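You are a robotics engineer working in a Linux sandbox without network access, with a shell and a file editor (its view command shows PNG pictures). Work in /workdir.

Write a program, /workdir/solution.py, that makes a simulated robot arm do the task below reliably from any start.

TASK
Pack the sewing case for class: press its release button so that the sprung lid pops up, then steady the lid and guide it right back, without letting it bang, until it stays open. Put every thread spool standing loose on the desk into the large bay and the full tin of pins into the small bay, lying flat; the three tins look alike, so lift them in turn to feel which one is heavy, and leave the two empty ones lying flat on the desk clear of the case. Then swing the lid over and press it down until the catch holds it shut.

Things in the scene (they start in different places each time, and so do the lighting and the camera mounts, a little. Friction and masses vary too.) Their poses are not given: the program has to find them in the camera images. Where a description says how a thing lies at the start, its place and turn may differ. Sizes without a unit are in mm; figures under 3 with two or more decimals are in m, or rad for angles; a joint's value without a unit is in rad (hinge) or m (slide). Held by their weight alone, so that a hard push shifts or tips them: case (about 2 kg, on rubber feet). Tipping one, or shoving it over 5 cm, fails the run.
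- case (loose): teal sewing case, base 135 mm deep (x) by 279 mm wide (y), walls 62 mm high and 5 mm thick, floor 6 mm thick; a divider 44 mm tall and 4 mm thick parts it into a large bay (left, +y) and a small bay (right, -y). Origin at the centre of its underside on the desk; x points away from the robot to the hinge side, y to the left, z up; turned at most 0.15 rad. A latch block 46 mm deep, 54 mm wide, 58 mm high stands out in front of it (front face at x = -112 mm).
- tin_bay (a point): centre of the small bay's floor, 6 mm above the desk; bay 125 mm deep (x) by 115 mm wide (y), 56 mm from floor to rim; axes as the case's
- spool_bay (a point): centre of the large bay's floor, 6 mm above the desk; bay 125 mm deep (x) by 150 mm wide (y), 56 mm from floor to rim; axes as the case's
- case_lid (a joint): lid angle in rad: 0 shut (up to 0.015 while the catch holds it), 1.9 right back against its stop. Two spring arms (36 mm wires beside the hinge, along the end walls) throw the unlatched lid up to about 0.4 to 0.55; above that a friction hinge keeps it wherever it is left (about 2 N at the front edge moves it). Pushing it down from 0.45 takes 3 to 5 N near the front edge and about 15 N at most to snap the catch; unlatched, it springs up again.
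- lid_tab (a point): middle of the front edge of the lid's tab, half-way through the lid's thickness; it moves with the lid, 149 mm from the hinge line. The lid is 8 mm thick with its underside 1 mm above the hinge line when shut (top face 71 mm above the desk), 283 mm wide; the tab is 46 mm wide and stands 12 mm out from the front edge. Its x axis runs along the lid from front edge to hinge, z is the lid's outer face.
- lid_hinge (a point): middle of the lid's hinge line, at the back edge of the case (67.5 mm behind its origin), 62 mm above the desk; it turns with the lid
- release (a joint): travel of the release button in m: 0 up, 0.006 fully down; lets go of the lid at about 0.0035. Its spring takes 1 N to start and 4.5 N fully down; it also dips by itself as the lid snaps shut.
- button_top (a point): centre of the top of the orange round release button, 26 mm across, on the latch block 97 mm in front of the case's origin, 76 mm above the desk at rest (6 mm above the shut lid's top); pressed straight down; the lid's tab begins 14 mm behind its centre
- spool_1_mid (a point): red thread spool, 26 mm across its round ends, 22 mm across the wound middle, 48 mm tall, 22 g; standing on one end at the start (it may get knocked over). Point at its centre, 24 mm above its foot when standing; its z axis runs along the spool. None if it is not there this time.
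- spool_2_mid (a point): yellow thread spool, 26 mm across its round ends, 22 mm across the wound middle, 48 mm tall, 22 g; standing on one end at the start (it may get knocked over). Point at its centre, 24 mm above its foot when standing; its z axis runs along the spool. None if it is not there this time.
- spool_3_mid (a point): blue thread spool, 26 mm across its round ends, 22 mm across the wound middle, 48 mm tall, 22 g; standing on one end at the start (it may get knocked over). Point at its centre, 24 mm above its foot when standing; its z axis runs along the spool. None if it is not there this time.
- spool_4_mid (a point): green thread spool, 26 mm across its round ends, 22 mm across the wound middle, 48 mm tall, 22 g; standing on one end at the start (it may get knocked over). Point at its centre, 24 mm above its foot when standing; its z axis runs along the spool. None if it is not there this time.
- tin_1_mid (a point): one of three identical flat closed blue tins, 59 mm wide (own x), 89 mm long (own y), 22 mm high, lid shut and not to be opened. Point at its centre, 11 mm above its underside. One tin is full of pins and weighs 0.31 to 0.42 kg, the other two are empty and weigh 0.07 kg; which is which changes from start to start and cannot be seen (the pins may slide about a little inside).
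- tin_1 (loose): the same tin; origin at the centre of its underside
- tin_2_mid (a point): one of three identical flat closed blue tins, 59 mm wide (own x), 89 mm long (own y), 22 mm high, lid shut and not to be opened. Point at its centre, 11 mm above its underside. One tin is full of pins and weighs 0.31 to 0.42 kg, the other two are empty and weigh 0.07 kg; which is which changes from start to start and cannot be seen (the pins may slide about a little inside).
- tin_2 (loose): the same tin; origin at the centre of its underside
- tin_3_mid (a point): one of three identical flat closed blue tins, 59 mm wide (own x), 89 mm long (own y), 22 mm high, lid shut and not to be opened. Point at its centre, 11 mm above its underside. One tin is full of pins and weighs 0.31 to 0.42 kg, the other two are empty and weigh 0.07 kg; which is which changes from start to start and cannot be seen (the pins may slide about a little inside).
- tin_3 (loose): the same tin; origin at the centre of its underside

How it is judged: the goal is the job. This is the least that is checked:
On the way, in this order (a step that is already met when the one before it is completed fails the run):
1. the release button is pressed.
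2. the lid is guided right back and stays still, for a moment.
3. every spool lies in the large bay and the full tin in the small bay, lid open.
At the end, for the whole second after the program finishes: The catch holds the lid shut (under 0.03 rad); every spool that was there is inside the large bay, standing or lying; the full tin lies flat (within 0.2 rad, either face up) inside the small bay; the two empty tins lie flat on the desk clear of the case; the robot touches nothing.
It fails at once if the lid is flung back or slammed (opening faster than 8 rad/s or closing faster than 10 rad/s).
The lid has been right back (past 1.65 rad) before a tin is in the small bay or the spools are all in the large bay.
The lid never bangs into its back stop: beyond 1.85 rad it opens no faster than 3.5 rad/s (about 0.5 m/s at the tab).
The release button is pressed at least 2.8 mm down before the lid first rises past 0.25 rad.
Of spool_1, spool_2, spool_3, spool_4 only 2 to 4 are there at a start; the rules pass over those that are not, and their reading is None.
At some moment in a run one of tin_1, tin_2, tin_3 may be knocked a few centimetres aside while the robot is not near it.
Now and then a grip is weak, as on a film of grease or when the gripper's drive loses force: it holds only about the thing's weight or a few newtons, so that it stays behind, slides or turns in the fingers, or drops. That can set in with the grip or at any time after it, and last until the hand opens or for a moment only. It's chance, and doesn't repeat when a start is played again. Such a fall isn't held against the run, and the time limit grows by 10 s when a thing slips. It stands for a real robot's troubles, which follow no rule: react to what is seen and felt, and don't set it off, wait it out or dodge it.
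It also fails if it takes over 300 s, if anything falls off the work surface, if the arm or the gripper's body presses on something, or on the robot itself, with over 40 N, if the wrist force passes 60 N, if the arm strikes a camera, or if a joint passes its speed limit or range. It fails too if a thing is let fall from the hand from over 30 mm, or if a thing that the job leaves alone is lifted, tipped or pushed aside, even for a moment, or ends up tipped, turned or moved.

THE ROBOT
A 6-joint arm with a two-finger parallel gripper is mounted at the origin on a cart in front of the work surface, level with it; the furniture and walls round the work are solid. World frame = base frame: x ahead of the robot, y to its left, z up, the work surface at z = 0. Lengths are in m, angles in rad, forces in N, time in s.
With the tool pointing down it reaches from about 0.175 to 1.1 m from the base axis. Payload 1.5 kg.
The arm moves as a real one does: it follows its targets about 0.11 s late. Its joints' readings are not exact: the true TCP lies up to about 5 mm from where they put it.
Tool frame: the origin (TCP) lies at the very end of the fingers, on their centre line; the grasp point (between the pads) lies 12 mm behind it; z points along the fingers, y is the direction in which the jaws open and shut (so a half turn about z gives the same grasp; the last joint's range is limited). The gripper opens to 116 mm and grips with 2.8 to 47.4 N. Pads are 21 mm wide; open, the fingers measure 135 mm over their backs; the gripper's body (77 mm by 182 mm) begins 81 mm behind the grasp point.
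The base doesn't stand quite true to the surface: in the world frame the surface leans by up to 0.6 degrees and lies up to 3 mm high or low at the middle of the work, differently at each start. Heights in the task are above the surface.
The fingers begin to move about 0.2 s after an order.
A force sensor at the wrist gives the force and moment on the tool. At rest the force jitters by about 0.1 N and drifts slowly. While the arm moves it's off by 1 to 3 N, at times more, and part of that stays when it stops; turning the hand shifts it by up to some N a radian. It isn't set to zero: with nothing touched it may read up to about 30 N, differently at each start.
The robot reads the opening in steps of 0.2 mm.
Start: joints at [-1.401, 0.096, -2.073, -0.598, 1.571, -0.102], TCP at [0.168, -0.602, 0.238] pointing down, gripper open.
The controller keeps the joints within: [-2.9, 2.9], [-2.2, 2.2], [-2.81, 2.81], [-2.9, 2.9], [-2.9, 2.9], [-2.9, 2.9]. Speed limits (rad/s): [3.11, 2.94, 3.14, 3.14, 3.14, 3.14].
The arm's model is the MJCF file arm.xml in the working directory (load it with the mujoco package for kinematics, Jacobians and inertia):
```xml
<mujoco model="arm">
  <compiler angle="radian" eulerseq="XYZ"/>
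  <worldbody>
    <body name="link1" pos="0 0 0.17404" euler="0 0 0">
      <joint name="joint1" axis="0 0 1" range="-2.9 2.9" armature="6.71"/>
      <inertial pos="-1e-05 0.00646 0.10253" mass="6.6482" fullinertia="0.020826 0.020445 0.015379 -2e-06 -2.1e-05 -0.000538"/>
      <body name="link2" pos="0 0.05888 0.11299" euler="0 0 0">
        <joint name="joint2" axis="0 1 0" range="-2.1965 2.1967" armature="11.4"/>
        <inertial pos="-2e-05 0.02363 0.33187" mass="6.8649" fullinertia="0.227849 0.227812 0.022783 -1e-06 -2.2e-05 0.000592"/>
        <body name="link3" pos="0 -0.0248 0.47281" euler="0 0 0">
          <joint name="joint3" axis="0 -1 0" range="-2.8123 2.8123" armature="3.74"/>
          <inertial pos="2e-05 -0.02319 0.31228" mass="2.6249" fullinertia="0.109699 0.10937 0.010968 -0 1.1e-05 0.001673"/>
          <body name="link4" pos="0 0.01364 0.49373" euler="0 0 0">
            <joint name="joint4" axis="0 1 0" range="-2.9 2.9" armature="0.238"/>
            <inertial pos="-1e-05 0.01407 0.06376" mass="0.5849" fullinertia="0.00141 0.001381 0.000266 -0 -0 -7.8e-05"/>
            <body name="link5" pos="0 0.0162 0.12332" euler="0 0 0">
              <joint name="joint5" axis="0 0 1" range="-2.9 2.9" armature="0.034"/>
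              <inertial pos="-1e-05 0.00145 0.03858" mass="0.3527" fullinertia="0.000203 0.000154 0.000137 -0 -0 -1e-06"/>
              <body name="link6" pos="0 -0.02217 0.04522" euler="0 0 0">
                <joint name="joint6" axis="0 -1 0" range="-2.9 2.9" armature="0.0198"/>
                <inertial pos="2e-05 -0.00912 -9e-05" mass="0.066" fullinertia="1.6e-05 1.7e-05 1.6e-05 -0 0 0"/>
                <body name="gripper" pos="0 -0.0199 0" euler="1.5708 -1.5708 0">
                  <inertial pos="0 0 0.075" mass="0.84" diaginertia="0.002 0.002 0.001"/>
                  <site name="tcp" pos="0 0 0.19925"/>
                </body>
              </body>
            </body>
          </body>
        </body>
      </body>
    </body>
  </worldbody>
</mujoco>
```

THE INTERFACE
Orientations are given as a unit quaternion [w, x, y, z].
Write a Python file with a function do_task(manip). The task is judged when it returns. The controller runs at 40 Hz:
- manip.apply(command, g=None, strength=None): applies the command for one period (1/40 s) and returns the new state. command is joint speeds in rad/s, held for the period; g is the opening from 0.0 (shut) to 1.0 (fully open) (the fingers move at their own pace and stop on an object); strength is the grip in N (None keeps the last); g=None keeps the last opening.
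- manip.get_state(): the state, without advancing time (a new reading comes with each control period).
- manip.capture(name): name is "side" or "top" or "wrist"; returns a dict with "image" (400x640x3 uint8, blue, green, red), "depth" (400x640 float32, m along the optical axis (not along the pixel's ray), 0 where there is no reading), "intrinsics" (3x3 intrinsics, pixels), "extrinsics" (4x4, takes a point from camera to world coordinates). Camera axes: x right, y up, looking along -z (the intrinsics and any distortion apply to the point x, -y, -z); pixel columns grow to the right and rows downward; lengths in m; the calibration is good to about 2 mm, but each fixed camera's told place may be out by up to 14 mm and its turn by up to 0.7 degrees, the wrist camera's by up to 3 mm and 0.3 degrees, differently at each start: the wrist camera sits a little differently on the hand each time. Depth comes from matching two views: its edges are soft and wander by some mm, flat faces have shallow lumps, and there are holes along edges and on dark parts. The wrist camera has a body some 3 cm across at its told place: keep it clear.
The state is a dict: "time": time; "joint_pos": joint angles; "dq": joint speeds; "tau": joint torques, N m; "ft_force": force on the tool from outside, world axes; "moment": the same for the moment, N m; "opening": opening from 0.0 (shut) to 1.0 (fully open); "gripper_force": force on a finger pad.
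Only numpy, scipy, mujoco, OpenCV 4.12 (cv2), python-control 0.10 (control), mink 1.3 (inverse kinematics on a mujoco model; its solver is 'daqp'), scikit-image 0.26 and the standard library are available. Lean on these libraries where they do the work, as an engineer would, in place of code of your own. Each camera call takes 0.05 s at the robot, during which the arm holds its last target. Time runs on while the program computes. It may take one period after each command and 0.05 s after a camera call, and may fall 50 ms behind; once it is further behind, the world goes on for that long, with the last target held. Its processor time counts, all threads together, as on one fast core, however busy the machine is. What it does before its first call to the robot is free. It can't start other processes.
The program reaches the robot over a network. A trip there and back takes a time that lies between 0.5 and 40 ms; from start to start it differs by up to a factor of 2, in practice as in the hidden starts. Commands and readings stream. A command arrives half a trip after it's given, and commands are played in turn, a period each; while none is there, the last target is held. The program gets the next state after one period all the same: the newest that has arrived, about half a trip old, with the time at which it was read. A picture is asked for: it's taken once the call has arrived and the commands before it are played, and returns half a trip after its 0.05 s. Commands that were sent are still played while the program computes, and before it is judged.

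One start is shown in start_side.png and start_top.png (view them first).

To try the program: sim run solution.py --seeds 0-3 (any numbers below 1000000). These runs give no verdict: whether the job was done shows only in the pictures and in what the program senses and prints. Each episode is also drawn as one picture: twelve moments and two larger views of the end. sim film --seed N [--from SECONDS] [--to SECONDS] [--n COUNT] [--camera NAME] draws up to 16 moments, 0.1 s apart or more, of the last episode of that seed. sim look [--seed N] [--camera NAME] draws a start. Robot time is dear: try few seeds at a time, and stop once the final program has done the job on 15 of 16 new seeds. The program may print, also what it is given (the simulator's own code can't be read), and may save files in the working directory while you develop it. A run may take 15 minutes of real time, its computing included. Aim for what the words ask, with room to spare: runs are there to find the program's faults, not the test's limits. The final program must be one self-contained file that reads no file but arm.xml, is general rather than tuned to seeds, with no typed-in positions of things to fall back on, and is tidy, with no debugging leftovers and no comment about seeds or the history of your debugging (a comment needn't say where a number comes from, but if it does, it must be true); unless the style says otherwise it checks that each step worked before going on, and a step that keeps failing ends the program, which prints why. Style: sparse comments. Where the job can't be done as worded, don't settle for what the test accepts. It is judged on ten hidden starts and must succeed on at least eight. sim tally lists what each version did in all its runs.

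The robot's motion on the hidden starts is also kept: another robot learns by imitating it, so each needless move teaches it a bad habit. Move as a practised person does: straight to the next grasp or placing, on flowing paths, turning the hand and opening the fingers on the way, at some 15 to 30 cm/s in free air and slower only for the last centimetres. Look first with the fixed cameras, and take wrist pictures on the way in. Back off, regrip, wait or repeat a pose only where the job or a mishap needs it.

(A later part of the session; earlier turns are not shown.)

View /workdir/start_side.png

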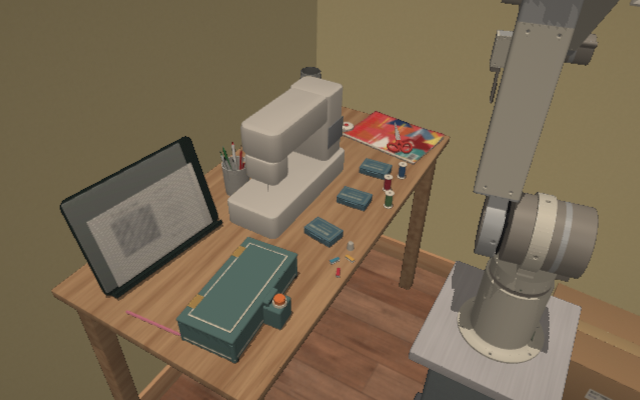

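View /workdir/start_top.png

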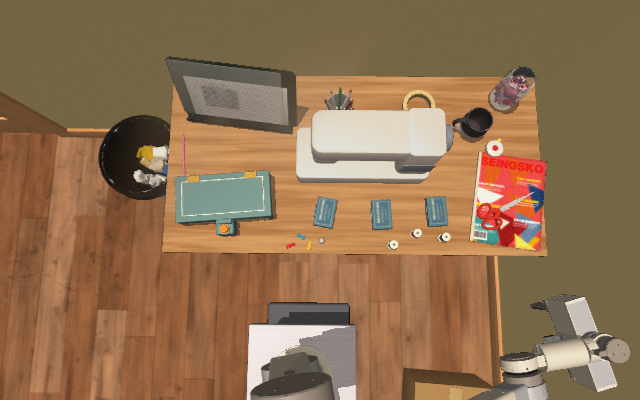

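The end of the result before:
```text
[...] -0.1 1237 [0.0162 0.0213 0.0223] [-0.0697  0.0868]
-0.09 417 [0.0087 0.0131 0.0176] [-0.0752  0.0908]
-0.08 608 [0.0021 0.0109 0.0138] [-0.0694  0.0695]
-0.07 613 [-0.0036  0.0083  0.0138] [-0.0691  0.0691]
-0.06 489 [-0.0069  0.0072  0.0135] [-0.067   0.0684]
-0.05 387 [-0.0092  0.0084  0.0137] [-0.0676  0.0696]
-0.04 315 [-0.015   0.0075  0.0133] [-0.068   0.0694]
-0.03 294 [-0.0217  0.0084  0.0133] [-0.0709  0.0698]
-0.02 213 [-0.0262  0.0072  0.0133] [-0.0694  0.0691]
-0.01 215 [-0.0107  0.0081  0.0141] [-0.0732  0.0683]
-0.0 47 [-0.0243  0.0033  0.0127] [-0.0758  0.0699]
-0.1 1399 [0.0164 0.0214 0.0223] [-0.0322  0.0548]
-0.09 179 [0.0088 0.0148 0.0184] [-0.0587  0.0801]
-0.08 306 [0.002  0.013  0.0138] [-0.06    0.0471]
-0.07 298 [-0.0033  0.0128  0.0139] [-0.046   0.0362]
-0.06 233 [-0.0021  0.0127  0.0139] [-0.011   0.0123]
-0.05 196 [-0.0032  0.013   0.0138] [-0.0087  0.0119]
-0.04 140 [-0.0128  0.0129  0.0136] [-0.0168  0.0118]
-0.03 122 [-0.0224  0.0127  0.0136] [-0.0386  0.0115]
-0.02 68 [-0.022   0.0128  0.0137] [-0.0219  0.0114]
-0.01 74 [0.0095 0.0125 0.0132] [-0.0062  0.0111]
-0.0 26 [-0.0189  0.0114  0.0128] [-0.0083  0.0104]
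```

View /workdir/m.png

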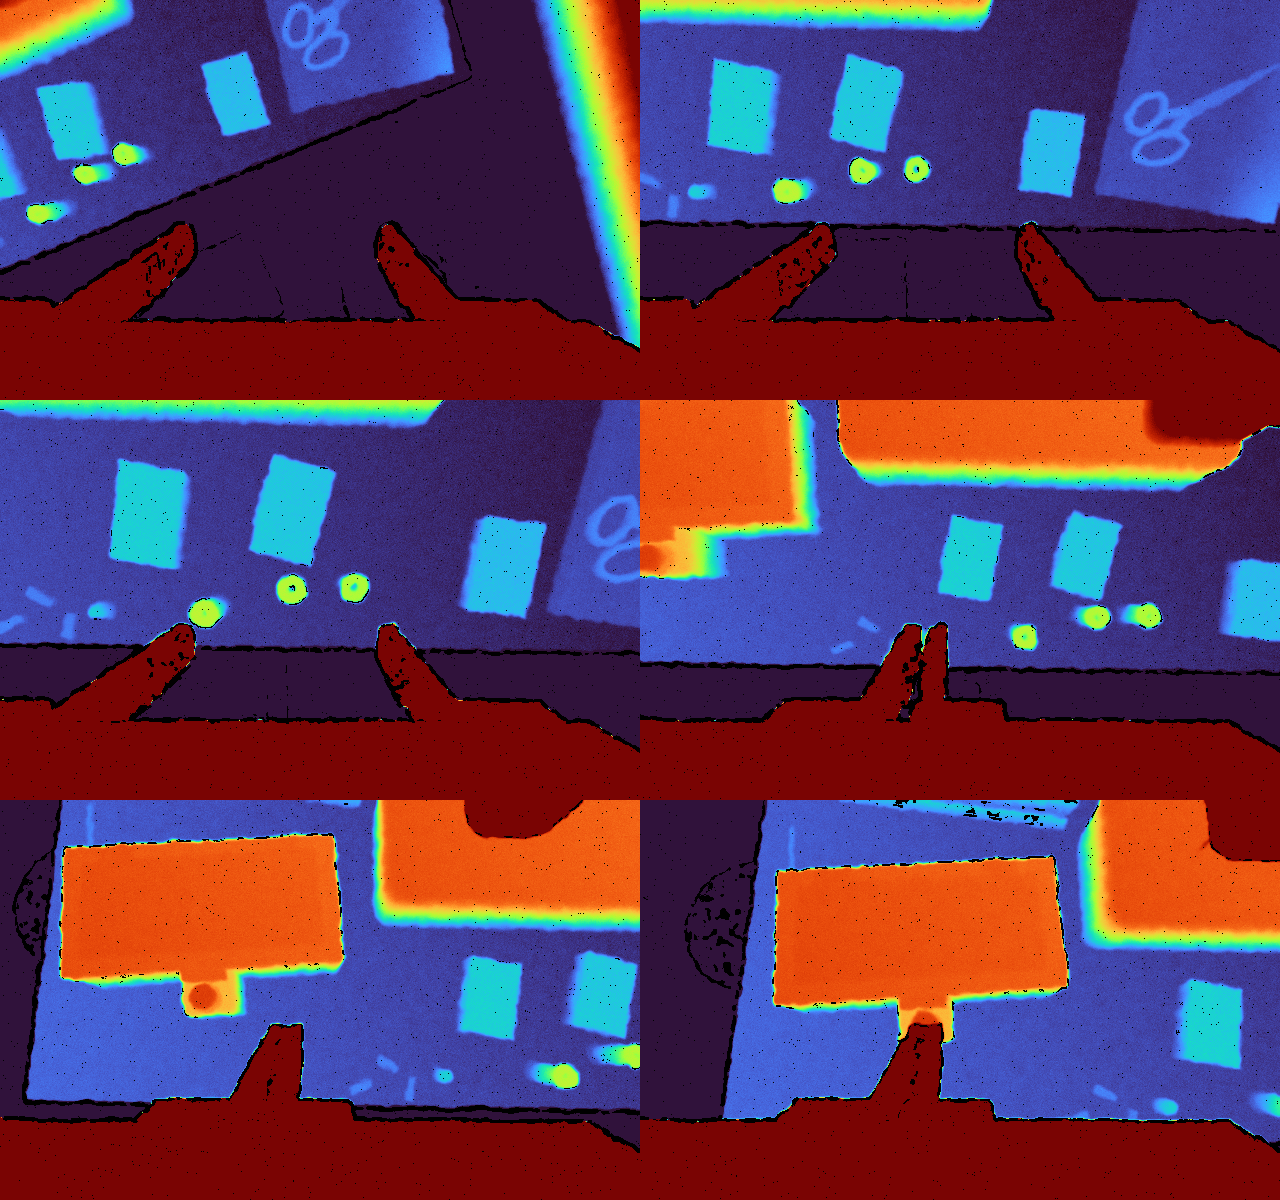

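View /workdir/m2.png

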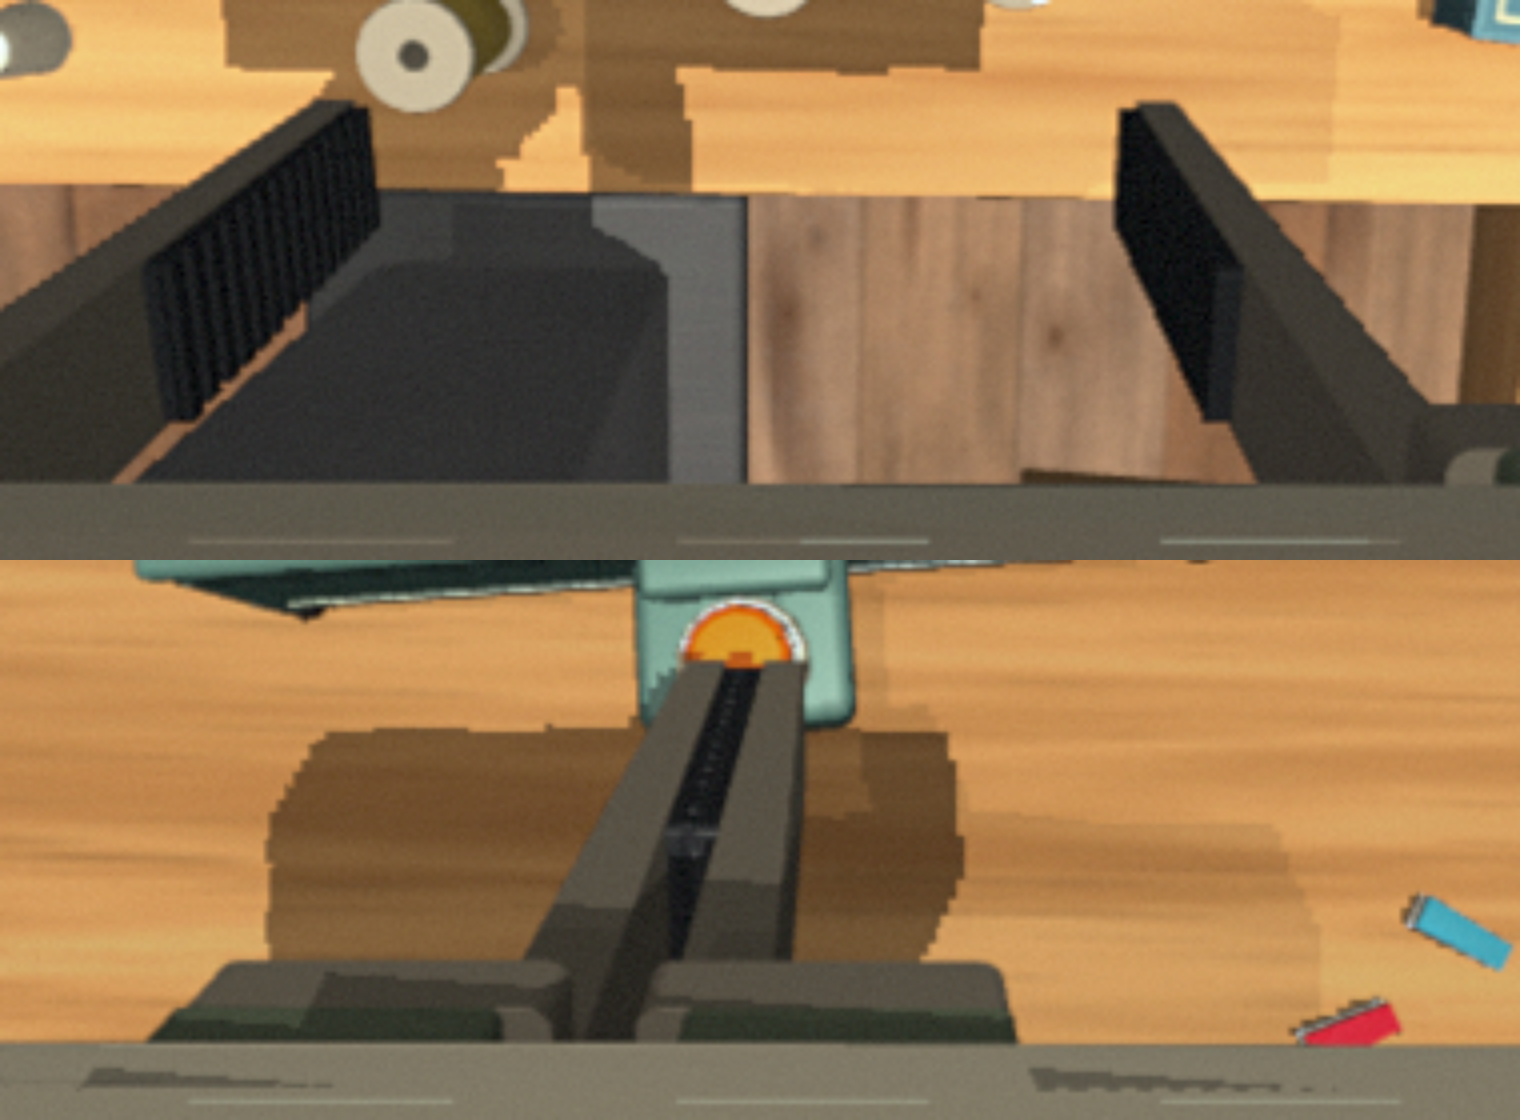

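```bash
cd /workdir; cat > solution.py <<'E'
"""Pack the sewing case: open it, load the spools and the full tin, and shut it.

A hand pose is (x, y, z, yaw, tilt). At yaw 0 the jaws open along y and the wrist
camera is on the far side; a positive tilt points the fingers away from the robot.
"""
from collections import deque
from dataclasses import dataclass
from itertools import product

import cv2
import mink
import mujoco
import numpy as np
from scipy.spatial.transform import Rotation

cv2.setNumThreads(1)

DT = 1 / 40
UP = np.array([0.0, 0.0, 1.0])
FAST, NEAR, SLOW, TURN = 0.28, 0.15, 0.06, 1.3
TRIES = 4

STROKE = 0.116
FINGER_HALF_WIDTH, FINGER_THICKNESS = 0.0125, 0.011

TIN_LENGTH, TIN_WIDTH, TIN_HEIGHT = 0.089, 0.059, 0.022
SPOOL_WIDTH, SPOOL_HEIGHT = 0.026, 0.048
EMPTY_WEIGHT, FULL_WEIGHT = 0.7, 3.0

# In the case's frame.
HINGE = np.array([0.0675, 0.0, 0.062])
BUTTON = np.array([-0.097, 0.0, 0.076])
TIN_BAY, TIN_BAY_HALF = np.array([0.0, -0.077, 0.006]), np.array([0.0625, 0.0575])
SPOOL_BAY, SPOOL_BAY_HALF = np.array([0.0, 0.0595, 0.006]), np.array([0.0625, 0.075])
LID_TOP, LID_REACH, TAB_REACH, LID_BACK = 0.071, 0.137, 0.149, 1.87
LID_INNER, LID_OUTER = 0.001, 0.009


class StepFailed(Exception):
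    pass


class Dropped(Exception):
    pass


def hand_rotation(yaw, tilt):
    return Rotation.from_euler("ZY", [yaw, -tilt]).as_matrix() * [1, -1, -1]


def hand_pose(position, yaw, tilt):
    return np.r_[position, yaw, tilt]


def at_height(pose, z):
    return np.r_[pose[:2], z, pose[3:]]


def heading(yaw):
    return np.array([np.cos(yaw), np.sin(yaw), 0.0])


def wrap_axis(angle):
    return (angle + np.pi / 2) % np.pi - np.pi / 2


def gap(a, b):
    return np.hypot(a[0] - b[0], a[1] - b[1])


def grid(*axes):
    return np.stack(np.meshgrid(*axes), -1).reshape(-1, len(axes))


class Arm:
    """Moves a reference along straight lines; a window filter rounds them into one path."""

    def __init__(self, manip):
        self.manip = manip
        self.config = mink.Configuration(mujoco.MjModel.from_xml_path("arm.xml"))
        self.task = mink.FrameTask("tcp", "site", position_cost=1.0, orientation_cost=0.3)
        self.limits = [mink.ConfigurationLimit(self.config.model, min_distance_from_limits=0.03)]
        self.state = manip.get_state()
        self.q = np.array(self.state["joint_pos"])
        self.config.update(self.q)
        self.start = self.config.get_transform_frame_to_world("tcp", "site").as_matrix()
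        x_axis = self.start[:3, 0]
        self.ref = hand_pose(self.start[:3, 3], np.arctan2(x_axis[1], x_axis[0]),
                             np.arcsin(x_axis[2]))
        window = np.hanning(20)[1:-1]
        self.window = window / window.sum()
        self.refs = deque([self.ref] * len(window), len(window))
        self.sent = deque([self.ref] * 6, 6)
        self.forces = deque([np.array(self.state["ft_force"])], 40)
        self.opening = self.strength = self.held_width = None

    @property
    def width(self):
        return self.state["opening"] * STROKE

    @property
    def pose(self):
        """Where the hand is now: it trails the commands by a few periods."""
        return self.sent[0]

    def force(self, samples):
        return np.mean(list(self.forces)[-samples:], axis=0)

    def fingers(self, width, strength=None):
        self.opening, self.strength = min(width / STROKE, 1.0), strength

    def step(self):
        self.refs.append(self.ref)
        pose = self.window @ np.array(self.refs)
        self.sent.append(pose)
        self.task.set_target(mink.SE3.from_rotation_and_translation(
            mink.SO3.from_matrix(hand_rotation(*pose[3:])), pose[:3]))
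        for _ in range(2):
            change = mink.solve_ik(self.config, [self.task], 1.0, "daqp", 1e-8, limits=self.limits)
            self.config.integrate_inplace(change, 1.0)
        speeds = (self.config.q - self.q) / DT
        speeds /= max(1.0, np.abs(speeds).max() / 2.3)
        self.q = self.q + speeds * DT
        self.state = self.manip.apply(speeds, self.opening, self.strength)
        self.forces.append(np.array(self.state["ft_force"]))
        if self.held_width and self.width < 0.5 * self.held_width:
            self.held_width = None
            raise Dropped

    def wait(self, seconds, until=None):
        for _ in range(round(seconds / DT)):
            self.step()
            if until and until():
                return True
        return False

    def follow(self, poses, speed, until=None):
        """Run the reference through the poses; True if `until` cut it short."""
        path = np.vstack([self.ref, poses])
        legs = np.diff(path, axis=0)
        spans = np.maximum(np.linalg.norm(legs[:, :3], axis=1) / speed,
                           np.abs(legs[:, 3:]).max(axis=1) / TURN)
        times = np.r_[0, np.cumsum(spans + 1e-9)]
        for t in np.linspace(0, times[-1], max(1, round(times[-1] / DT)) + 1)[1:]:
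            self.ref = np.array([np.interp(t, times, column) for column in path.T])
            if self.wait(DT, until):
                return True
        return False

    def settle(self, until=None):
        return self.wait(len(self.window) * DT, until)

    def halt(self):
        self.ref = self.pose
        self.refs.extend([self.ref] * len(self.window))

    def resisted(self, limit):
        """A test for the force having changed by more than `limit` from now on."""
        zero = self.force(8)
        return lambda: np.linalg.norm(self.force(2) - zero) > limit

    def touch(self, goal, speed, stop):
        """Move to the goal and come to rest there, or where `stop` holds."""
        stopped = self.follow([goal], speed, stop) or self.settle(stop)
        if stopped:
            self.halt()
        return stopped


@dataclass
class Thing:
    top: np.ndarray
    yaw: float = 0.0
    slope: float = 0.0
    lying: bool = False
    weight: float = None


class Case:
    def __init__(self, origin, yaw, normal):
        side = np.cross(normal, heading(yaw))
        side /= np.linalg.norm(side)
        self.origin, self.yaw, self.lid = origin, yaw, 0.0
        self.rotation = np.column_stack([np.cross(side, normal), side, normal])

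    def world(self, points):
        return np.asarray(points) @ self.rotation.T + self.origin

    def local(self, points):
        return (points - self.origin) @ self.rotation

    def on_lid(self, angle, reach, offset, y=0.0):
        """The point `reach` along the lid from the hinge line and `offset` out of its plane."""
        c, s = np.cos(angle), np.sin(angle)
        return self.world(HINGE + [offset * s - reach * c, y, offset * c + reach * s])

    def holds(self, thing, bay, half):
        p = self.local(thing.top)
        return np.all(np.abs(p[:2] - bay[:2]) < half)

    def covers(self, points, margin):
        """Which points belong to the case rather than to something in or near it."""
        x, y, z = self.local(points).T
        body = (np.abs(x) < 0.0695 + margin) & (np.abs(y) < 0.1415 + margin)
        for bay, half in ((TIN_BAY, TIN_BAY_HALF), (SPOOL_BAY, SPOOL_BAY_HALF)):
            body &= ~((np.abs(x) < half[0] - margin) & (np.abs(y - bay[1]) < half[1] - margin)
                      & (z > 0.012) & (self.lid > 1.0))
        latch = (x > -0.112 - margin) & (x < -0.06) & (np.abs(y) < 0.027 + margin)
        lid = (x > 0.06) & (x < 0.135) & (np.abs(y) < 0.1415 + margin) & (z > 0.055)
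        return body | latch | lid

    def outline(self):
        xs, ys = np.linspace(-0.065, 0.065, 14), np.linspace(-0.137, 0.137, 28)
        levels = [0.02, 0.04, 0.062]
        shell = [grid(xs, ys[[0, -1]], levels), grid(xs[[0, -1]], ys, levels),
                 grid(xs, [-0.0175], [0.02, 0.044]),
                 grid([-0.112, -0.097, -0.082], [-0.027, 0.0, 0.027], [0.03, 0.058, 0.076])]
        lid = [self.on_lid(self.lid, r, 0.0, y) for r, y in product((0.045, 0.09, 0.14), ys[::3])]
        return np.vstack([self.world(np.vstack(shell)), lid])


def fit_plane(points, tolerances):
    """Coefficients of z = a x + b y + c, with outliers trimmed at each tolerance in turn."""
    rows = np.c_[points[:, :2], np.ones(len(points))].astype(float)
    plane = np.array([0.0, 0.0, np.median(points[:, 2])])
    for tolerance in tolerances:
        close = np.abs(rows @ plane - points[:, 2]) < tolerance
        if close.sum() >= 10:
            plane = np.linalg.lstsq(rows[close], points[close, 2], rcond=None)[0]
    return plane


def plane_z(plane, points):
    return plane[0] * points[..., 0] + plane[1] * points[..., 1] + plane[2]


def plane_normal(plane):
    normal = np.array([-plane[0], -plane[1], 1.0])
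    return normal / np.linalg.norm(normal)


def fit_rectangle(points):
    """Centre, length, width and the yaw of the long side, seen from above."""
    centre, (a, b), angle = cv2.minAreaRect((points[:, :2] * 1000).astype(np.float32))
    yaw = wrap_axis(np.radians(angle if a >= b else angle + 90))
    return np.array(centre) / 1000, max(a, b) / 1000, min(a, b) / 1000, yaw


def blobs(mask, least):
    """Pixel rows and columns of each connected region of at least `least` pixels."""
    count, labels, stats, _ = cv2.connectedComponentsWithStats(mask.astype(np.uint8), connectivity=4)
    for label in range(1, count):
        x, y, w, h, area = stats[label]
        if area >= least:
            rows, columns = np.nonzero(labels[y:y + h, x:x + w] == label)
            yield rows + y, columns + x


def morph(mask, operation, size):
    kernel = np.ones((size, size), np.uint8)
    return cv2.morphologyEx(mask.astype(np.uint8), operation, kernel) > 0


def thin(points, cell):
    keys = np.floor(points / cell).astype(np.int64) @ [1, 10**4, 10**8]
    return points[np.unique(keys, return_index=True)[1]]


class View:
    """One picture as world points with colours and heights above the desk."""

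    def __init__(self, shot, stride, grain):
        self.grain = grain
        self.lens, self.camera = shot["intrinsics"], shot["extrinsics"].astype(np.float32)
        self.eye, self.stride = self.camera[:3, 3], stride
        self.depth = shot["depth"][::stride, ::stride]
        rows, columns = np.indices(self.depth.shape, dtype=np.float32) * stride
        (fx, _, cx), (_, fy, cy), _ = self.lens.tolist()
        rays = np.dstack([(columns - cx) / fx, (cy - rows) / fy, -np.ones_like(rows)])
        self.rays = cv2.transform(rays, self.camera[:3, :3])
        self.points = self.eye + self.rays * self.depth[..., None]
        image = np.ascontiguousarray(shot["image"][::stride, ::stride])
        self.hue, self.saturation, self.value = cv2.split(cv2.cvtColor(image, cv2.COLOR_BGR2HSV))
        self.valid = self.depth > 0
        wood = (self.hue > 5) & (self.hue < 25) & (self.saturation > 70)
        desk = self.points[self.valid & wood & (np.abs(self.points[..., 2]) < 0.04)]
        self.desk = np.zeros(3)
        if len(desk) > 100:
            self.desk = fit_plane(desk[::len(desk) // 2000 + 1], [0.02, 2 * grain, grain])
        self.height = self.points[..., 2] - plane_z(self.desk, self.points)
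        self.white = (self.saturation < 75) & (self.value > 110)

    def project(self, pixels, plane):
        """Where the pixels' rays meet a plane: sharper than their own depth."""
        rays, normal = self.rays[pixels], np.array([-plane[0], -plane[1], 1.0])
        return self.eye + rays * ((plane[2] - normal @ self.eye) / (rays @ normal))[:, None]

    def face(self, pixels, tolerances):
        """The main flat face among the pixels: its plane and its points."""
        points = self.points[pixels]
        plane = fit_plane(points[self.valid[pixels]], tolerances)
        close = np.abs(points[:, 2] - plane_z(plane, points)) < self.grain
        return plane, self.project(pixels, plane)[close]

    def level(self, height):
        return self.desk + [0, 0, height]

    def find_case(self):
        teal = (self.hue > 45) & (self.hue < 100) & (self.saturation > 25)
        lid = morph(teal, cv2.MORPH_CLOSE, 5) & (np.abs(self.height - LID_TOP) < 2 * self.grain)
        orange = ((self.hue > 4) & (self.hue < 28) & (self.saturation > 150) & self.valid
                  & (np.abs(self.height - BUTTON[2]) < 0.004 + 2 * self.grain))
        for pixels in blobs(morph(lid, cv2.MORPH_CLOSE, 3), 1500):
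            plane, points = self.face(pixels, [0.01, self.grain])
            centre, length, _, yaw = fit_rectangle(points)
            if abs(length - 0.283) > 0.04:
                continue
            # The tab would skew the fit, so it is made again without the lid's middle.
            along = (points[:, :2] - centre) @ heading(yaw)[:2]
            centre, _, _, yaw = fit_rectangle(points[np.abs(along) > 0.04])
            normal = plane_normal(plane)
            origin = np.r_[centre, plane_z(plane, centre)] - LID_TOP * normal
            case = Case(origin, wrap_axis(yaw + np.pi / 2), normal)
            offsets = case.local(self.points[orange]) - BUTTON
            if np.sum(np.linalg.norm(offsets[:, :2], axis=1) < 0.025) > 10:
                return case
        return None

    def find_tins(self):
        blue = (self.hue > 87) & (self.hue < 112) & (self.saturation > 40) & (self.value > 50)
        mask = morph(blue, cv2.MORPH_CLOSE, 5) & self.valid
        mask &= (self.height > 0.011) & (self.height < 0.2)
        tins = []
        for pixels in blobs(morph(mask, cv2.MORPH_CLOSE, 3), 250):
            plane, points = self.face(pixels, [0.03, 0.01, 2 * self.grain, self.grain])
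            if len(points) < 200:
                continue
            _, length, width, _ = fit_rectangle(points)
            parts = [points]
            if 1.7 < length * width / (TIN_LENGTH * TIN_WIDTH) < 4:
                criteria = (cv2.TERM_CRITERIA_MAX_ITER, 20, 0)
                labels = cv2.kmeans(points.astype(np.float32), 2, None, criteria, 2,
                                    cv2.KMEANS_PP_CENTERS)[1].ravel()
                parts = [points[labels == 0], points[labels == 1]]
            for part in parts:
                centre, length, width, yaw = fit_rectangle(part)
                slack = 0.008 + self.grain
                if abs(length - TIN_LENGTH) < slack and abs(width - TIN_WIDTH) < slack:
                    tins.append(Thing(np.r_[centre, plane_z(plane, centre)], yaw,
                                      np.arccos(plane_normal(plane)[2])))
        return tins


class TopView(View):
    def __init__(self, shot):
        super().__init__(shot, stride=1, grain=0.009)

    def find_spools(self):
        spools = []
        for pixels in blobs(self.white & (self.height > 0.015), 25):
            if len(pixels[0]) < 160 and 0.028 < np.percentile(self.height[pixels], 75) < 0.06:
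                centre, length, width, _ = fit_rectangle(self.project(pixels, self.level(SPOOL_HEIGHT)))
                if width > 0.016 and length < 0.04:
                    spools.append(Thing(np.r_[centre, plane_z(self.desk, centre) + SPOOL_HEIGHT]))
        return spools

    def tall_things(self, near):
        """Columns of points under whatever stands tall around the given places."""
        tall = morph(self.valid & (self.height > 0.09), cv2.MORPH_ERODE, 3) & (self.height < 0.4)
        tops = thin(np.c_[self.points[tall][:, :2], self.height[tall]], 0.015)
        tops = tops[np.linalg.norm(tops[:, None, :2] - near[:, :2], axis=2).min(axis=1) < 0.25]
        return np.vstack([tops * [1, 1, share] for share in (1.0, 0.75, 0.5)])


class WristView(View):
    def __init__(self, shot, camera_in_hand, width):
        super().__init__(shot, stride=2, grain=0.003)
        self.hand = self.camera @ np.linalg.inv(camera_in_hand)
        to_hand = np.linalg.inv(self.hand)[:3].astype(np.float32)
        x, y, z = cv2.split(cv2.transform(self.points, to_hand))
        reach = (np.abs(x) < 0.02) & (z < 0.008) & (np.abs(np.abs(y) - width / 2 - 0.006) < 0.011)
        self.own = morph(self.valid & (reach | (z < -0.07)), cv2.MORPH_DILATE, 3)
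        self.valid &= ~self.own
        step = cv2.dilate(self.depth, np.ones((3, 3), np.uint8)) - self.depth
        self.solid = self.valid & (step < 0.012)

    def shows(self, point):
        """Whether a thing at this point would be in clear view."""
        x, y, z = (point - self.eye) @ self.camera[:3, :3]
        column, row = ((self.lens @ [x, -y, -z])[:2] / -z / self.stride).astype(int)
        rows, columns = self.depth.shape
        if gap(point, self.eye) > 0.22 or not (15 < row < rows - 15 and 15 < column < columns - 15):
            return False
        patch = self.depth[row - 10:row + 11, column - 10:column + 11]
        return not np.any((patch > 0) & (patch < -z - 0.03))

    def clutter(self, case, tins=()):
        """Mask of what stands on the desk or in the bays, apart from the case and the given tins."""
        mask = self.solid & (self.height > 0.005) & (self.height < 0.085)
        points = self.points[mask]
        known = case.covers(points, 0.005)
        for tin in tins:
            x, y, z = ((points - tin.top) @ hand_rotation(tin.yaw, 0.0)).T
            known |= ((np.abs(x) < TIN_LENGTH / 2 + 0.005) & (np.abs(y) < TIN_WIDTH / 2 + 0.005)
                      & (z > -0.005 - tin.slope * TIN_LENGTH / 2))
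        mask[mask] = ~known
        return mask

    def find_spools(self, case, tins):
        mask = self.clutter(case, tins) & (self.height > 0.016)
        upper = mask & (self.height > 0.04)
        spools = []
        for pixels in blobs(upper, 25):
            points = self.points[pixels]
            z = np.percentile(points[:, 2], 70)
            centre, length, width, _ = fit_rectangle(points[points[:, 2] > z - 0.005])
            if width > 0.016 and length < 0.032 and self.white[pixels].mean() > 0.3:
                spools.append(Thing(np.r_[centre, z]))
                mask &= np.linalg.norm(self.points[..., :2] - centre, axis=2) > 0.019
        for pixels in blobs(mask, 50):
            points = self.points[pixels]
            z = np.percentile(points[:, 2], 80)
            centre, length, width, yaw = fit_rectangle(points[points[:, 2] > z - 0.008])
            if (0.038 < length < 0.056 and 0.012 < width < 0.031
                    and 0.04 < self.white[pixels].mean() < 0.6
                    and 0.02 < z - plane_z(self.desk, centre) < 0.055):
                spools.append(Thing(np.r_[centre, z + 0.002], yaw, lying=True))
        return spools

    def lid_angle(self, case):
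        x, y, z = (case.local(self.points[self.valid]) - HINGE).T
        reach = np.hypot(x, z)
        angle = np.arctan2(z, -x)
        swept = (np.abs(y) < 0.12) & (reach > 0.08) & (reach < 0.125) & (angle > 0) & (angle < 2.05)
        if swept.sum() < 100:
            return None
        angle, reach = angle[swept], reach[swept]
        eye = case.local(self.eye) - HINGE
        outside = np.arctan2(eye[2], -eye[0]) > np.median(angle)
        return np.median(angle - (LID_OUTER if outside else LID_INNER) / reach)


def clearance(pose, width, points, load=None):
    """Least distance from the hand, and a load of the given half sizes, to the points."""
    finger = width / 2 + FINGER_THICKNESS / 2
    boxes = [((0, side * finger, -0.047), (FINGER_HALF_WIDTH, FINGER_THICKNESS / 2, 0.047))
             for side in (-1, 1)]
    boxes += [((0, 0, -0.15), (0.039, 0.091, 0.058)), ((0.07, 0.02, -0.18), (0.028, 0.028, 0.028))]
    if load:
        boxes.append(((0, 0, 0), load))
    centres, halves = np.array(boxes, np.float32).transpose(1, 0, 2)
    local = ((points - pose[:3]) @ hand_rotation(*pose[3:])).astype(np.float32)
    outside = np.maximum(np.abs(local - centres[:, None]) - halves[:, None], 0)
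    return np.sqrt(np.einsum("ijk,ijk->ij", outside, outside).min(initial=1.0))


def choose(options, points, wanted, load=None):
    """The first (pose, width) with the wanted clearance, else the roomiest; and its clearance."""
    best, room = None, -1.0
    for pose, width in options:
        free = clearance(pose, width, points, load)
        if free > room + 0.001:
            best, room = (pose, width), free
        if free >= wanted:
            break
    return *best, room


class Packer:
    SPOOL_TILT, TIN_TILT, LID_TILT = 0.1, 0.25, 0.55
    CARRY = 0.125

    def __init__(self, manip):
        self.manip, self.arm = manip, Arm(manip)
        self.camera_in_hand = np.linalg.inv(self.arm.start) @ manip.capture("wrist")["extrinsics"]
        self.packed = 0

    def say(self, text):
        print(f"{self.arm.state['time']:6.1f} s  {text}")

    def picture(self):
        return WristView(self.manip.capture("wrist"), self.camera_in_hand, self.arm.width)

    def look(self):
        """Take a wrist picture and bring the tins and the loose spools up to date."""
        view = self.picture()
        tins = view.find_tins()
        for seen in tins:
            known = min(self.tins, key=lambda tin: gap(tin.top, seen.top))
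            if gap(known.top, seen.top) < 0.07 and gap(seen.top, view.eye) < 0.3:
                known.top, known.yaw, known.slope = seen.top, seen.yaw, seen.slope
        spools = [s for s in view.find_spools(self.case, tins) if gap(s.top, view.eye) < 0.3]
        inside = [self.case.holds(s, SPOOL_BAY, SPOOL_BAY_HALF) for s in spools]
        loose = [s for s, packed in zip(spools, inside) if not packed]
        self.spools = loose + [old for old in self.spools if not view.shows(old.top)
                               and all(gap(old.top, s.top) > 0.035 for s in loose)]
        view.tins, view.loose, view.packed = tins, loose, sum(inside)
        return view

    def obstacles(self, view, around, tins=()):
        points = view.points[view.clutter(self.case, tins)]
        points = thin(points[np.linalg.norm(points[:, :2] - around[:2], axis=1) < 0.085], 0.004)
        fixed = np.vstack([self.case.outline(), self.tall])
        return np.vstack([points, fixed[np.linalg.norm(fixed[:, :2] - around[:2], axis=1) < 0.15]])

    def aloft(self, pose):
        return at_height(pose, self.case.origin[2] + self.CARRY)

    def fly_towards(self, goal, short=0.02):
        """Head for the goal, ending while the hand is still on its way in."""
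        away = self.arm.ref[:3] - goal[:3]
        self.arm.follow([goal + np.r_[away * short / max(np.linalg.norm(away), short), 0, 0]], FAST)

    def survey(self):
        for _ in range(TRIES):
            top = TopView(self.manip.capture("top"))
            self.case, self.tins, self.spools = top.find_case(), top.find_tins(), top.find_spools()
            if self.case and len(self.tins) == 3 and len(self.spools) >= 2:
                break
        else:
            raise StepFailed("the top camera does not show the case, three tins and the spools")
        self.spool_count = len(self.spools)
        self.tall = top.tall_things(np.array([t.top for t in self.tins] + [self.case.origin]))
        self.say(f"found the case, three tins and {self.spool_count} spools")

    def locate_case(self):
        arm, rough = self.arm, self.case
        arm.fingers(0.0, 20)
        row = np.mean([thing.top for thing in self.tins + self.spools], axis=0)
        over = hand_pose(rough.world(BUTTON + [-0.03, 0, 0.085]), rough.yaw, 0.05)
        arm.follow([hand_pose([row[0] - 0.03, row[1], over[2] + 0.04], -0.3, 0.05)], FAST)
        self.fly_towards(over)
        for _ in range(TRIES):
            self.case = self.picture().find_case()
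            if self.case:
                break
            arm.follow([at_height(over, over[2] + 0.04)], NEAR)
            arm.settle()
        else:
            raise StepFailed("the wrist camera does not show the shut case")
        # The case shows how far out the top camera is.
        shift = self.case.origin - rough.origin
        self.tall = self.tall + shift * [1, 1, 0]
        for thing in self.tins + self.spools:
            thing.top = thing.top + shift

    def press_button(self):
        """Press on the near half of the button, out of the way of the rising tab."""
        arm, case = self.arm, self.case
        button = hand_pose(case.world(BUTTON - [0.007, 0, 0]), case.yaw, 0.05)
        for attempt in range(TRIES):
            arm.follow([at_height(button, button[2] + 0.035)], NEAR)
            arm.follow([at_height(button, button[2] + 0.006)], SLOW + 0.02)
            arm.touch(at_height(button, button[2] - 0.009 - 0.002 * attempt), 0.018,
                      arm.resisted(7 + 2 * attempt))
            arm.follow([hand_pose(button[:3] + 0.022 * UP, case.yaw, 0.25)], NEAR)
            angle = self.picture().lid_angle(case)
            self.say(f"button pressed, lid at {angle}")
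            if angle and angle > 0.25:
                case.lid = angle
                return
        raise StepFailed("the lid does not pop up")

    def lid_path(self, start, end, tilt, opening):
        """Hand poses that keep the shut fingers against the lid as it swings."""
        case, poses = self.case, []
        rotation = hand_rotation(case.yaw, tilt)
        offset, side, y = (LID_INNER, 1, -0.045) if opening else (LID_OUTER, -1, 0.0)
        edge, overlap = (LID_REACH if opening else TAB_REACH), 0.019
        for angle in np.linspace(start, end, 30):
            # Either the lid's edge rests on the fingers' flank, or their tip on the lid's face.
            if (angle + tilt < np.pi / 2) == opening:
                tip = case.on_lid(angle, edge, offset, y) + overlap * rotation[:, 2]
            else:
                tip = case.on_lid(angle, edge - overlap, offset, y)
            poses.append(hand_pose(tip - side * FINGER_HALF_WIDTH * rotation[:, 0], case.yaw, tilt))
        return poses

    def open_lid(self):
        arm, case = self.arm, self.case
        for _ in range(TRIES):
            path = self.lid_path(case.lid - 0.1, LID_BACK, self.LID_TILT, opening=True)
            back = np.r_[-heading(case.yaw), 0, 0]
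            arm.follow([path[0] + 0.025 * back, path[0]], NEAR)
            stop = arm.resisted(12)
            if (arm.follow(path[:3], SLOW, stop) or arm.follow(path[3:-3], NEAR, stop)
                    or arm.follow(path[-3:], SLOW, stop) or arm.wait(0.35, stop)):
                arm.halt()
            clear = arm.ref + 0.09 * back
            arm.follow([hand_pose(clear[:3], case.yaw, 0.35)], FAST)
            angle = self.picture().lid_angle(case)
            self.say(f"lid guided back to {angle}")
            case.lid = angle or case.lid
            if case.lid > 1.75:
                return
        raise StepFailed("the lid does not stay right back")

    def grasp(self, pose, width, size, top, strength):
        """Come down on a thing and grip it; returns the wrist force of the empty hand there."""
        arm = self.arm
        arm.fingers(width)
        above = at_height(pose, max(top + 0.04, self.case.origin[2] + 0.07))
        if gap(arm.ref, pose) > 0.06:
            arm.follow([self.aloft(pose)], FAST)
        arm.follow([above], NEAR + 0.05)
        arm.wait(1.0, lambda: abs(arm.width - width) < 0.006) if abs(arm.width - width) > 0.03 else None
        stop = arm.resisted(12)
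        if arm.follow([at_height(pose, pose[2] + 0.012)], NEAR - 0.03, stop):
            arm.halt()
        else:
            arm.touch(pose, SLOW, stop)
        if arm.ref[2] > pose[2] + 0.008:
            return None
        arm.fingers(0.0, strength)
        arm.wait(0.2)
        empty = arm.force(5)
        arm.wait(1.0, lambda: arm.state["gripper_force"] > 0.6 * strength or arm.width < 0.5 * size)
        if abs(arm.width - size) > 0.008:
            return None
        arm.held_width = size
        return empty

    def release(self, width):
        arm = self.arm
        arm.held_width = None
        arm.fingers(width)
        arm.wait(0.8, lambda: arm.width > width - 0.004)

    def lower(self, pose, width):
        arm = self.arm
        stop = arm.resisted(9)
        if arm.follow([at_height(pose, pose[2] + 0.02)], NEAR, stop):
            arm.halt()
        else:
            arm.touch(pose, SLOW - 0.015, stop)
        self.release(width)

    def rise(self, height=None):
        arm = self.arm
        z = self.case.origin[2] + (height or self.CARRY)
        arm.follow([at_height(arm.ref, max(z, arm.ref[2]))], NEAR + 0.05)

    def approach(self, thing, yaw, tilt, width):
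        self.arm.fingers(width)
        self.fly_towards(self.aloft(hand_pose(thing.top - 0.015 * heading(yaw), yaw, tilt)))
        return self.look()

    def spool_grasps(self, spool):
        if spool.lying:
            yaws, depth, widths = [spool.yaw], 0.019, (0.05, 0.04)
        else:
            yaws = self.case.yaw + np.array(sorted(np.arange(-5, 6) * 0.3, key=abs))
            depth, widths = 0.021, (0.046, 0.038)
        for tilt, width, yaw in product((self.SPOOL_TILT, 0.35), widths, yaws):
            tip = spool.top - depth * UP + 0.5 * depth * np.tan(tilt) * heading(yaw)
            yield hand_pose(tip, yaw, tilt), width

    def spool_places(self, lift, tilt):
        spread = [(x, y) for x in (0.015, -0.028) for y in (0.03, -0.03)]
        spread += product(np.linspace(0.025, -0.035, 5), np.linspace(0.036, -0.036, 7))
        for x, y in spread:
            yield hand_pose(self.case.world(SPOOL_BAY + [x, y, lift]), self.case.yaw, tilt), 0.04

    def pack_spool(self, spool):
        arm, case = self.arm, self.case
        yaw = spool.yaw if spool.lying else case.yaw
        view = self.approach(spool, yaw, self.SPOOL_TILT, 0.046)
        near = [s for s in view.loose if gap(s.top, spool.top) < 0.06]
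        if not near:
            self.spools = [s for s in self.spools if s is not spool]
            return False
        spool = min(near, key=lambda s: gap(s.top, spool.top))
        points = self.obstacles(view, spool.top)
        x, y, _ = ((points - spool.top) @ hand_rotation(spool.yaw, 0.0)).T
        own = np.hypot(np.maximum(np.abs(x) - 0.018 * spool.lying, 0), y) < 0.02
        pose, width, room = choose(self.spool_grasps(spool), points[~own], 0.007)
        self.say(f"spool at {spool.top.round(3)} lying {spool.lying} room {room:.3f} pose {pose.round(3)}")
        if self.grasp(pose, width, SPOOL_WIDTH, spool.top[2], 20) is None:
            self.release(width)
            self.rise()
            return False
        self.spools = [s for s in self.spools if s is not spool]
        lift = pose[2] - spool.top[2] + (SPOOL_WIDTH if spool.lying else SPOOL_HEIGHT) + 0.001
        self.rise()
        bay = case.world(SPOOL_BAY)
        self.fly_towards(self.aloft(hand_pose(bay - 0.025 * heading(case.yaw), case.yaw, pose[4])), 0.04)
        view = self.look()
        load = (0.024 if spool.lying else 0.013, 0.013, lift)
        place, width, room = choose(self.spool_places(lift, pose[4]), self.obstacles(view, bay), 0.008, load)
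        self.say(f"  place {case.local(place[:3]).round(3)} room {room:.3f} seen packed {view.packed}")
        arm.follow([at_height(place, arm.ref[2] - 0.01)], NEAR + 0.05)
        self.lower(place, width)
        self.rise(0.105)
        self.packed += 1
        return True

    def recover(self):
        """After a drop: stop, rise and look at where the thing went."""
        arm = self.arm
        self.say("dropped")
        here = arm.pose
        arm.fingers(0.09)
        arm.follow([hand_pose(np.r_[here[:2] - [0.03, 0], self.case.origin[2] + 0.16], 0.0, 0.15)], NEAR)
        arm.settle()
        arm.wait(0.5)
        return self.look()

    def pack_spools(self):
        failures = 0
        while self.spools or self.packed < self.spool_count:
            if failures > 2 * TRIES:
                raise StepFailed("a spool cannot be packed")
            if not self.spools:
                raise StepFailed("a spool is missing")
            spool = min(self.spools, key=lambda s: gap(s.top, self.case.origin))
            try:
                failures += not self.pack_spool(spool)
            except Dropped:
                failures += 1
                self.packed = max(self.packed, self.recover().packed)

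    def tin_grasps(self, tin):
        for shift, width, tilt in product((0, -0.012, 0.012, -0.024, 0.024), (0.083, 0.073),
                                          (self.TIN_TILT, 0.4, 0.1)):
            tip = tin.top - 0.013 * UP + (shift + 0.002) * heading(tin.yaw)
            yield hand_pose(tip, tin.yaw, tilt), width

    def try_tin(self, tin):
        arm, case = self.arm, self.case
        view = self.approach(tin, tin.yaw, self.TIN_TILT, 0.083)
        pose, width, room = choose(self.tin_grasps(tin), self.obstacles(view, tin.top, [tin]), 0.005)
        self.say(f"tin at {tin.top.round(3)} {tin.yaw:.2f} room {room:.3f} pose {pose.round(3)} {width}")
        empty = self.grasp(pose, width, TIN_WIDTH, tin.top[2], 40)
        if empty is None:
            self.release(width)
            self.rise()
            return False
        pose = arm.ref
        arm.follow([at_height(pose, pose[2] + 0.022)], SLOW)
        arm.settle()
        arm.wait(0.3)
        loaded = arm.force(10)
        tin.weight = empty[2] - loaded[2]
        self.say(f"tin weighs {tin.weight:.2f} N")
        if tin.weight < (EMPTY_WEIGHT + FULL_WEIGHT) / 2:
            arm.touch(pose, SLOW, arm.resisted(9))
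            self.release(width)
            self.rise(0.08)
            return False
        self.rise()
        offset = (pose[:3] - tin.top + TIN_HEIGHT * UP) @ hand_rotation(tin.yaw, 0.0) * [1, -1, -1]
        place = hand_pose(case.world(TIN_BAY + offset + [-0.003, 0, 0.001]), case.yaw, pose[4])
        self.fly_towards(self.aloft(place))
        view = self.look()
        arm.follow([self.aloft(place)], NEAR)
        self.lower(place, 0.072)
        self.rise()
        return True

    def pack_tin(self):
        for _ in range(3 + 2 * TRIES):
            untried = [tin for tin in self.tins if tin.weight is None]
            tin = (min(untried, key=lambda t: gap(t.top, self.arm.ref)) if untried
                   else max(self.tins, key=lambda t: t.weight))
            try:
                if self.try_tin(tin):
                    return
            except Dropped:
                self.recover()
        raise StepFailed("the full tin cannot be packed")

    def shut_lid(self):
        arm, case = self.arm, self.case
        arm.fingers(0.0, 20)
        for attempt in range(TRIES):
            path = self.lid_path(case.lid + 0.1, 0.06, 0.05, opening=False)
            top = max(case.on_lid(case.lid, TAB_REACH, LID_OUTER)[2], path[0][2]) + 0.03
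            before = hand_pose(case.on_lid(case.lid, TAB_REACH, -0.04), case.yaw, 0.15)
            arm.follow([at_height(before, top), at_height(path[0], top)], FAST - 0.05)
            arm.follow(path[:2], NEAR - 0.05)
            stop = arm.resisted(20 + 3 * attempt)
            if arm.follow(path[2:-2], NEAR, stop) or arm.follow(path[-2:], SLOW, stop):
                arm.halt()
            else:
                arm.touch(at_height(path[-1], path[-1][2] - 0.013), 0.015, stop)
            arm.follow([arm.ref + np.r_[0.09 * UP - 0.04 * heading(case.yaw), 0, 0]], NEAR + 0.05)
            arm.settle()
            angle = self.picture().lid_angle(case)
            self.say(f"lid pressed down, now at {angle}")
            if angle is not None and angle < 0.1:
                return
            case.lid = angle or case.lid
        raise StepFailed("the catch does not hold the lid")

    def run(self):
        self.survey()
        self.locate_case()
        self.press_button()
        self.open_lid()
        self.pack_spools()
        self.pack_tin()
        self.shut_lid()
        self.say("done")


def do_task(manip):
    packer = Packer(manip)
    try:
        packer.run()
    except StepFailed as reason:
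        packer.say(f"stopped: {reason}")
E
cat > logwrap.txt <<'E'

_task = do_task
class _Log:
    def __init__(s,m): s.m=m; s.S=[]; s.C=[]
    def get_state(s): return s.m.get_state()
    def apply(s,c,g=None,strength=None):
        r=s.m.apply(c,g,strength); s.S.append(dict(r,cmd=np.array(c),g=g)); return r
    def capture(s,n):
        r=s.m.capture(n); s.C.append(dict(r,name=n,i=len(s.S))); return r
def do_task(m):
    import pickle,traceback,os
    m=_Log(m)
    try: _task(m)
    except Exception: print(traceback.format_exc())
    finally:
        n='d/r_%s.pkl'%os.urandom(3).hex(); pickle.dump((m.S,m.C),open(n,'wb')); print('LOG',n)
E
cat > run.sh <<'E'
#!/bin/bash
cat ${2:-solution.py} logwrap.txt > dev.py
sim run dev.py --seeds $1 | tee last.txt
awk '/^seed [0-9]+:/{s=$2; sub(":","",s)} /LOG/{system("mv " $2 " d/s" s ".pkl")}' last.txt
cat last.txt >> all.txt
E
chmod +x run.sh
cat > t1.py <<'E'
from an import *
import solution as s,time
for f in sorted(glob.glob('d/p_*')):
    d=pickle.load(open(f,'rb'))
    for k in('top','top2'):
        t=time.time();v=s.TopView(d[k]);c=v.find_case();T=v.find_tins();S=v.find_spools()
        print(f,time.time()-t,c and (c.origin,c.yaw),len(T),len(S))
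    print([(x.top.round(3),round(x.yaw,2)) for x in T],[x.top.round(3) for x in S])
    hs=np.dstack([v.hue,v.saturation,v.value])
S,C=pickle.load(open('d/a.pkl','rb'))
X=np.array([[ 0.0013,0.9701,0.2426,0.0724],[1,-0.001,-0.0011,0.0213],[-0.0008,0.2426,-0.9701,-0.1787],[0,0,0,1]])
case=s.TopView(C[0]).find_case()
for c in C:
    if c['name']=='wrist':
        t=time.time();v=s.WristView(c,X,S[c['i']-1]['opening']*.116);t1=time.time();k=v.find_case();T=v.find_tins();P=v.find_spools(case,T)
        print(t1-t,time.time()-t,k and (k.origin,k.yaw,v.lid_angle(k)),[(x.top.round(3),round(x.yaw,2)) for x in T],[(x.top.round(3),x.lying) for x in P])
E
python t1.py
```

```text
d/p_1799219572_554.pkl 0.01877307891845703 (array([ 0.4836,  0.2117, -0.0032]), np.float64(0.12237439926277016)) 3 4
d/p_1799219572_554.pkl 0.01468348503112793 (array([ 0.4815,  0.2134, -0.0035]), np.float64(0.10781295846913785)) 3 3
[(array([ 0.487, -0.24 ,  0.015]), np.float64(0.0)), (array([ 0.481, -0.066,  0.014]), np.float64(-0.02)), (array([ 0.444, -0.361,  0.012]), np.float64(-0.16))] [array([ 0.43 , -0.139,  0.042]), array([ 0.415, -0.437,  0.041]), array([ 0.399, -0.232,  0.042])]
d/p_1799219572_674.pkl 0.013710498809814453 (array([0.5307, 0.1833, 0.0053]), np.float64(0.035883623942431164)) 3 2
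d/p_1799219572_674.pkl 0.011487483978271484 (array([0.5288, 0.1814, 0.0053]), np.float64(0.03603420073493968)) 3 2
[(array([ 0.496, -0.232,  0.026]), np.float64(-0.22)), (array([ 0.494, -0.033,  0.024]), np.float64(-0.14)), (array([ 0.472, -0.371,  0.026]), np.float64(0.06))] [array([ 0.462, -0.459,  0.055]), array([ 0.39 , -0.319,  0.054])]
d/p_1799219572_821.pkl 0.013005971908569336 (array([0.5172, 0.2103, 0.0105]), np.float64(-0.14557384466396606)) 3 4
d/p_1799219572_821.pkl 0.0115509033203125 (array([0.5192, 0.21  , 0.0105]), np.float64(-0.1274194749870592)) 3 2
[(array([ 0.504, -0.38 ,  0.025]), np.float64(0.07)), (array([ 0.509, -0.058,  0.028]), np.float64(-0.18)), (array([ 0.501, -0.221,  0.025]), np.float64(-0.14))] [array([ 0.455, -0.126,  0.054]), array([ 0.44 , -0.296,  0.053])]
d/p_1799219573_752.pkl 0.011867046356201172 (array([ 0.4794,  0.2649, -0.0108]), np.float64(-0.14361056230835967)) 3 5
d/p_1799219573_752.pkl 0.011863946914672852 (array([ 0.4773,  0.2638, -0.0106]), np.float64(-0.1522332121277632)) 3 4
[(array([ 0.488, -0.225,  0.008]), np.float64(0.02)), (array([ 0.483, -0.375,  0.009]), np.float64(-0.0)), (array([ 0.477, -0.058,  0.009]), np.float64(-0.26))] [array([ 0.425, -0.137,  0.036]), array([ 0.401, -0.297,  0.036]), array([ 0.389, -0.214,  0.036]), array([ 0.386, -0.387,  0.037])]
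d/p_1799219575_229.pkl 0.014401912689208984 (array([ 0.5761,  0.2111, -0.008 ]), np.float64(0.07321460935829283)) 3 4
d/p_1799219575_229.pkl 0.011520862579345703 (array([ 0.5747,  0.211 , -0.0079]), np.float64(0.052635177676327416)) 3 3
[(array([ 0.495, -0.243,  0.009]), np.float64(-0.26)), (array([ 0.49 , -0.109,  0.009]), np.float64(-0.17)), (array([ 0.446, -0.449,  0.006]), np.float64(-0.07))] [array([ 0.429, -0.301,  0.036]), array([ 0.425, -0.245,  0.036]), array([ 0.404, -0.169,  0.037])]
d/p_1799219575_951.pkl 0.011549949645996094 (array([0.484 , 0.2587, 0.0114]), np.float64(-0.02976681729408792)) 3 4
d/p_1799219575_951.pkl 0.011492013931274414 (array([0.483 , 0.2579, 0.0113]), np.float64(-0.02292968382752747)) 3 5
[(array([ 0.492, -0.046,  0.032]), np.float64(-0.12)), (array([ 0.504, -0.398,  0.035]), np.float64(-0.06)), (array([ 0.495, -0.262,  0.033]), np.float64(0.23))] [array([ 0.429, -0.128,  0.061]), array([ 0.436, -0.423,  0.063]), array([ 0.417, -0.353,  0.063]), array([0.389, 0.284, 0.059]), array([ 0.399, -0.205,  0.062])]
0.0029006004333496094 0.008517026901245117 None [(array([ 0.447, -0.454,  0.015]), np.float64(-0.13)), (array([ 0.498, -0.253,  0.017]), np.float64(-0.27))] [(array([ 0.432, -0.307,  0.042]), False)]
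0.0023910999298095703 0.010433197021484375 None [(array([ 0.498, -0.249,  0.017]), np.float64(-0.29)), (array([ 0.494, -0.117,  0.019]), np.float64(-0.17)), (array([ 0.447, -0.45 ,  0.015]), np.float64(-0.14))] [(array([ 0.428, -0.25 ,  0.043]), False), (array([ 0.43 , -0.306,  0.042]), False), (array([ 0.409, -0.173,  0.044]), False)]
0.0023450851440429688 0.010365009307861328 None [(array([ 0.498, -0.248,  0.017]), np.float64(-0.26)), (array([ 0.493, -0.116,  0.019]), np.float64(-0.18)), (array([ 0.446, -0.449,  0.015]), np.float64(-0.12))] [(array([ 0.429, -0.303,  0.042]), False), (array([ 0.427, -0.25 ,  0.043]), False), (array([ 0.406, -0.173,  0.044]), False)]
0.002225160598754883 0.011939525604248047 None [(array([ 0.495, -0.246,  0.017]), np.float64(-0.26)), (array([ 0.491, -0.114,  0.019]), np.float64(-0.2)), (array([ 0.444, -0.445,  0.015]), np.float64(-0.08))] [(array([ 0.426, -0.303,  0.042]), False), (array([ 0.425, -0.248,  0.043]), False), (array([ 0.405, -0.17 ,  0.044]), False)]
0.0023500919342041016 0.011553764343261719 (array([0.5756, 0.2062, 0.0003]), np.float64(0.062243059779817145), np.float64(0.0035259275860644937)) [(array([ 0.492, -0.245,  0.017]), np.float64(-0.28)), (array([ 0.488, -0.112,  0.019]), np.float64(-0.18))] [(array([ 0.423, -0.245,  0.043]), False), (array([ 0.401, -0.17 ,  0.044]), False)]
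0.00222015380859375 0.007883071899414062 (array([0.5752, 0.207 , 0.0005]), np.float64(0.06242896090747241), np.float64(0.003167574843962122)) [(array([ 0.488, -0.111,  0.019]), np.float64(-0.17))] []
0.0020279884338378906 0.005303382873535156 (array([0.5726, 0.2093, 0.001 ]), np.float64(0.06564327150752192), np.float64(0.0019996375732232036)) [] []
0.0019292831420898438 0.003383636474609375 None [] []
```

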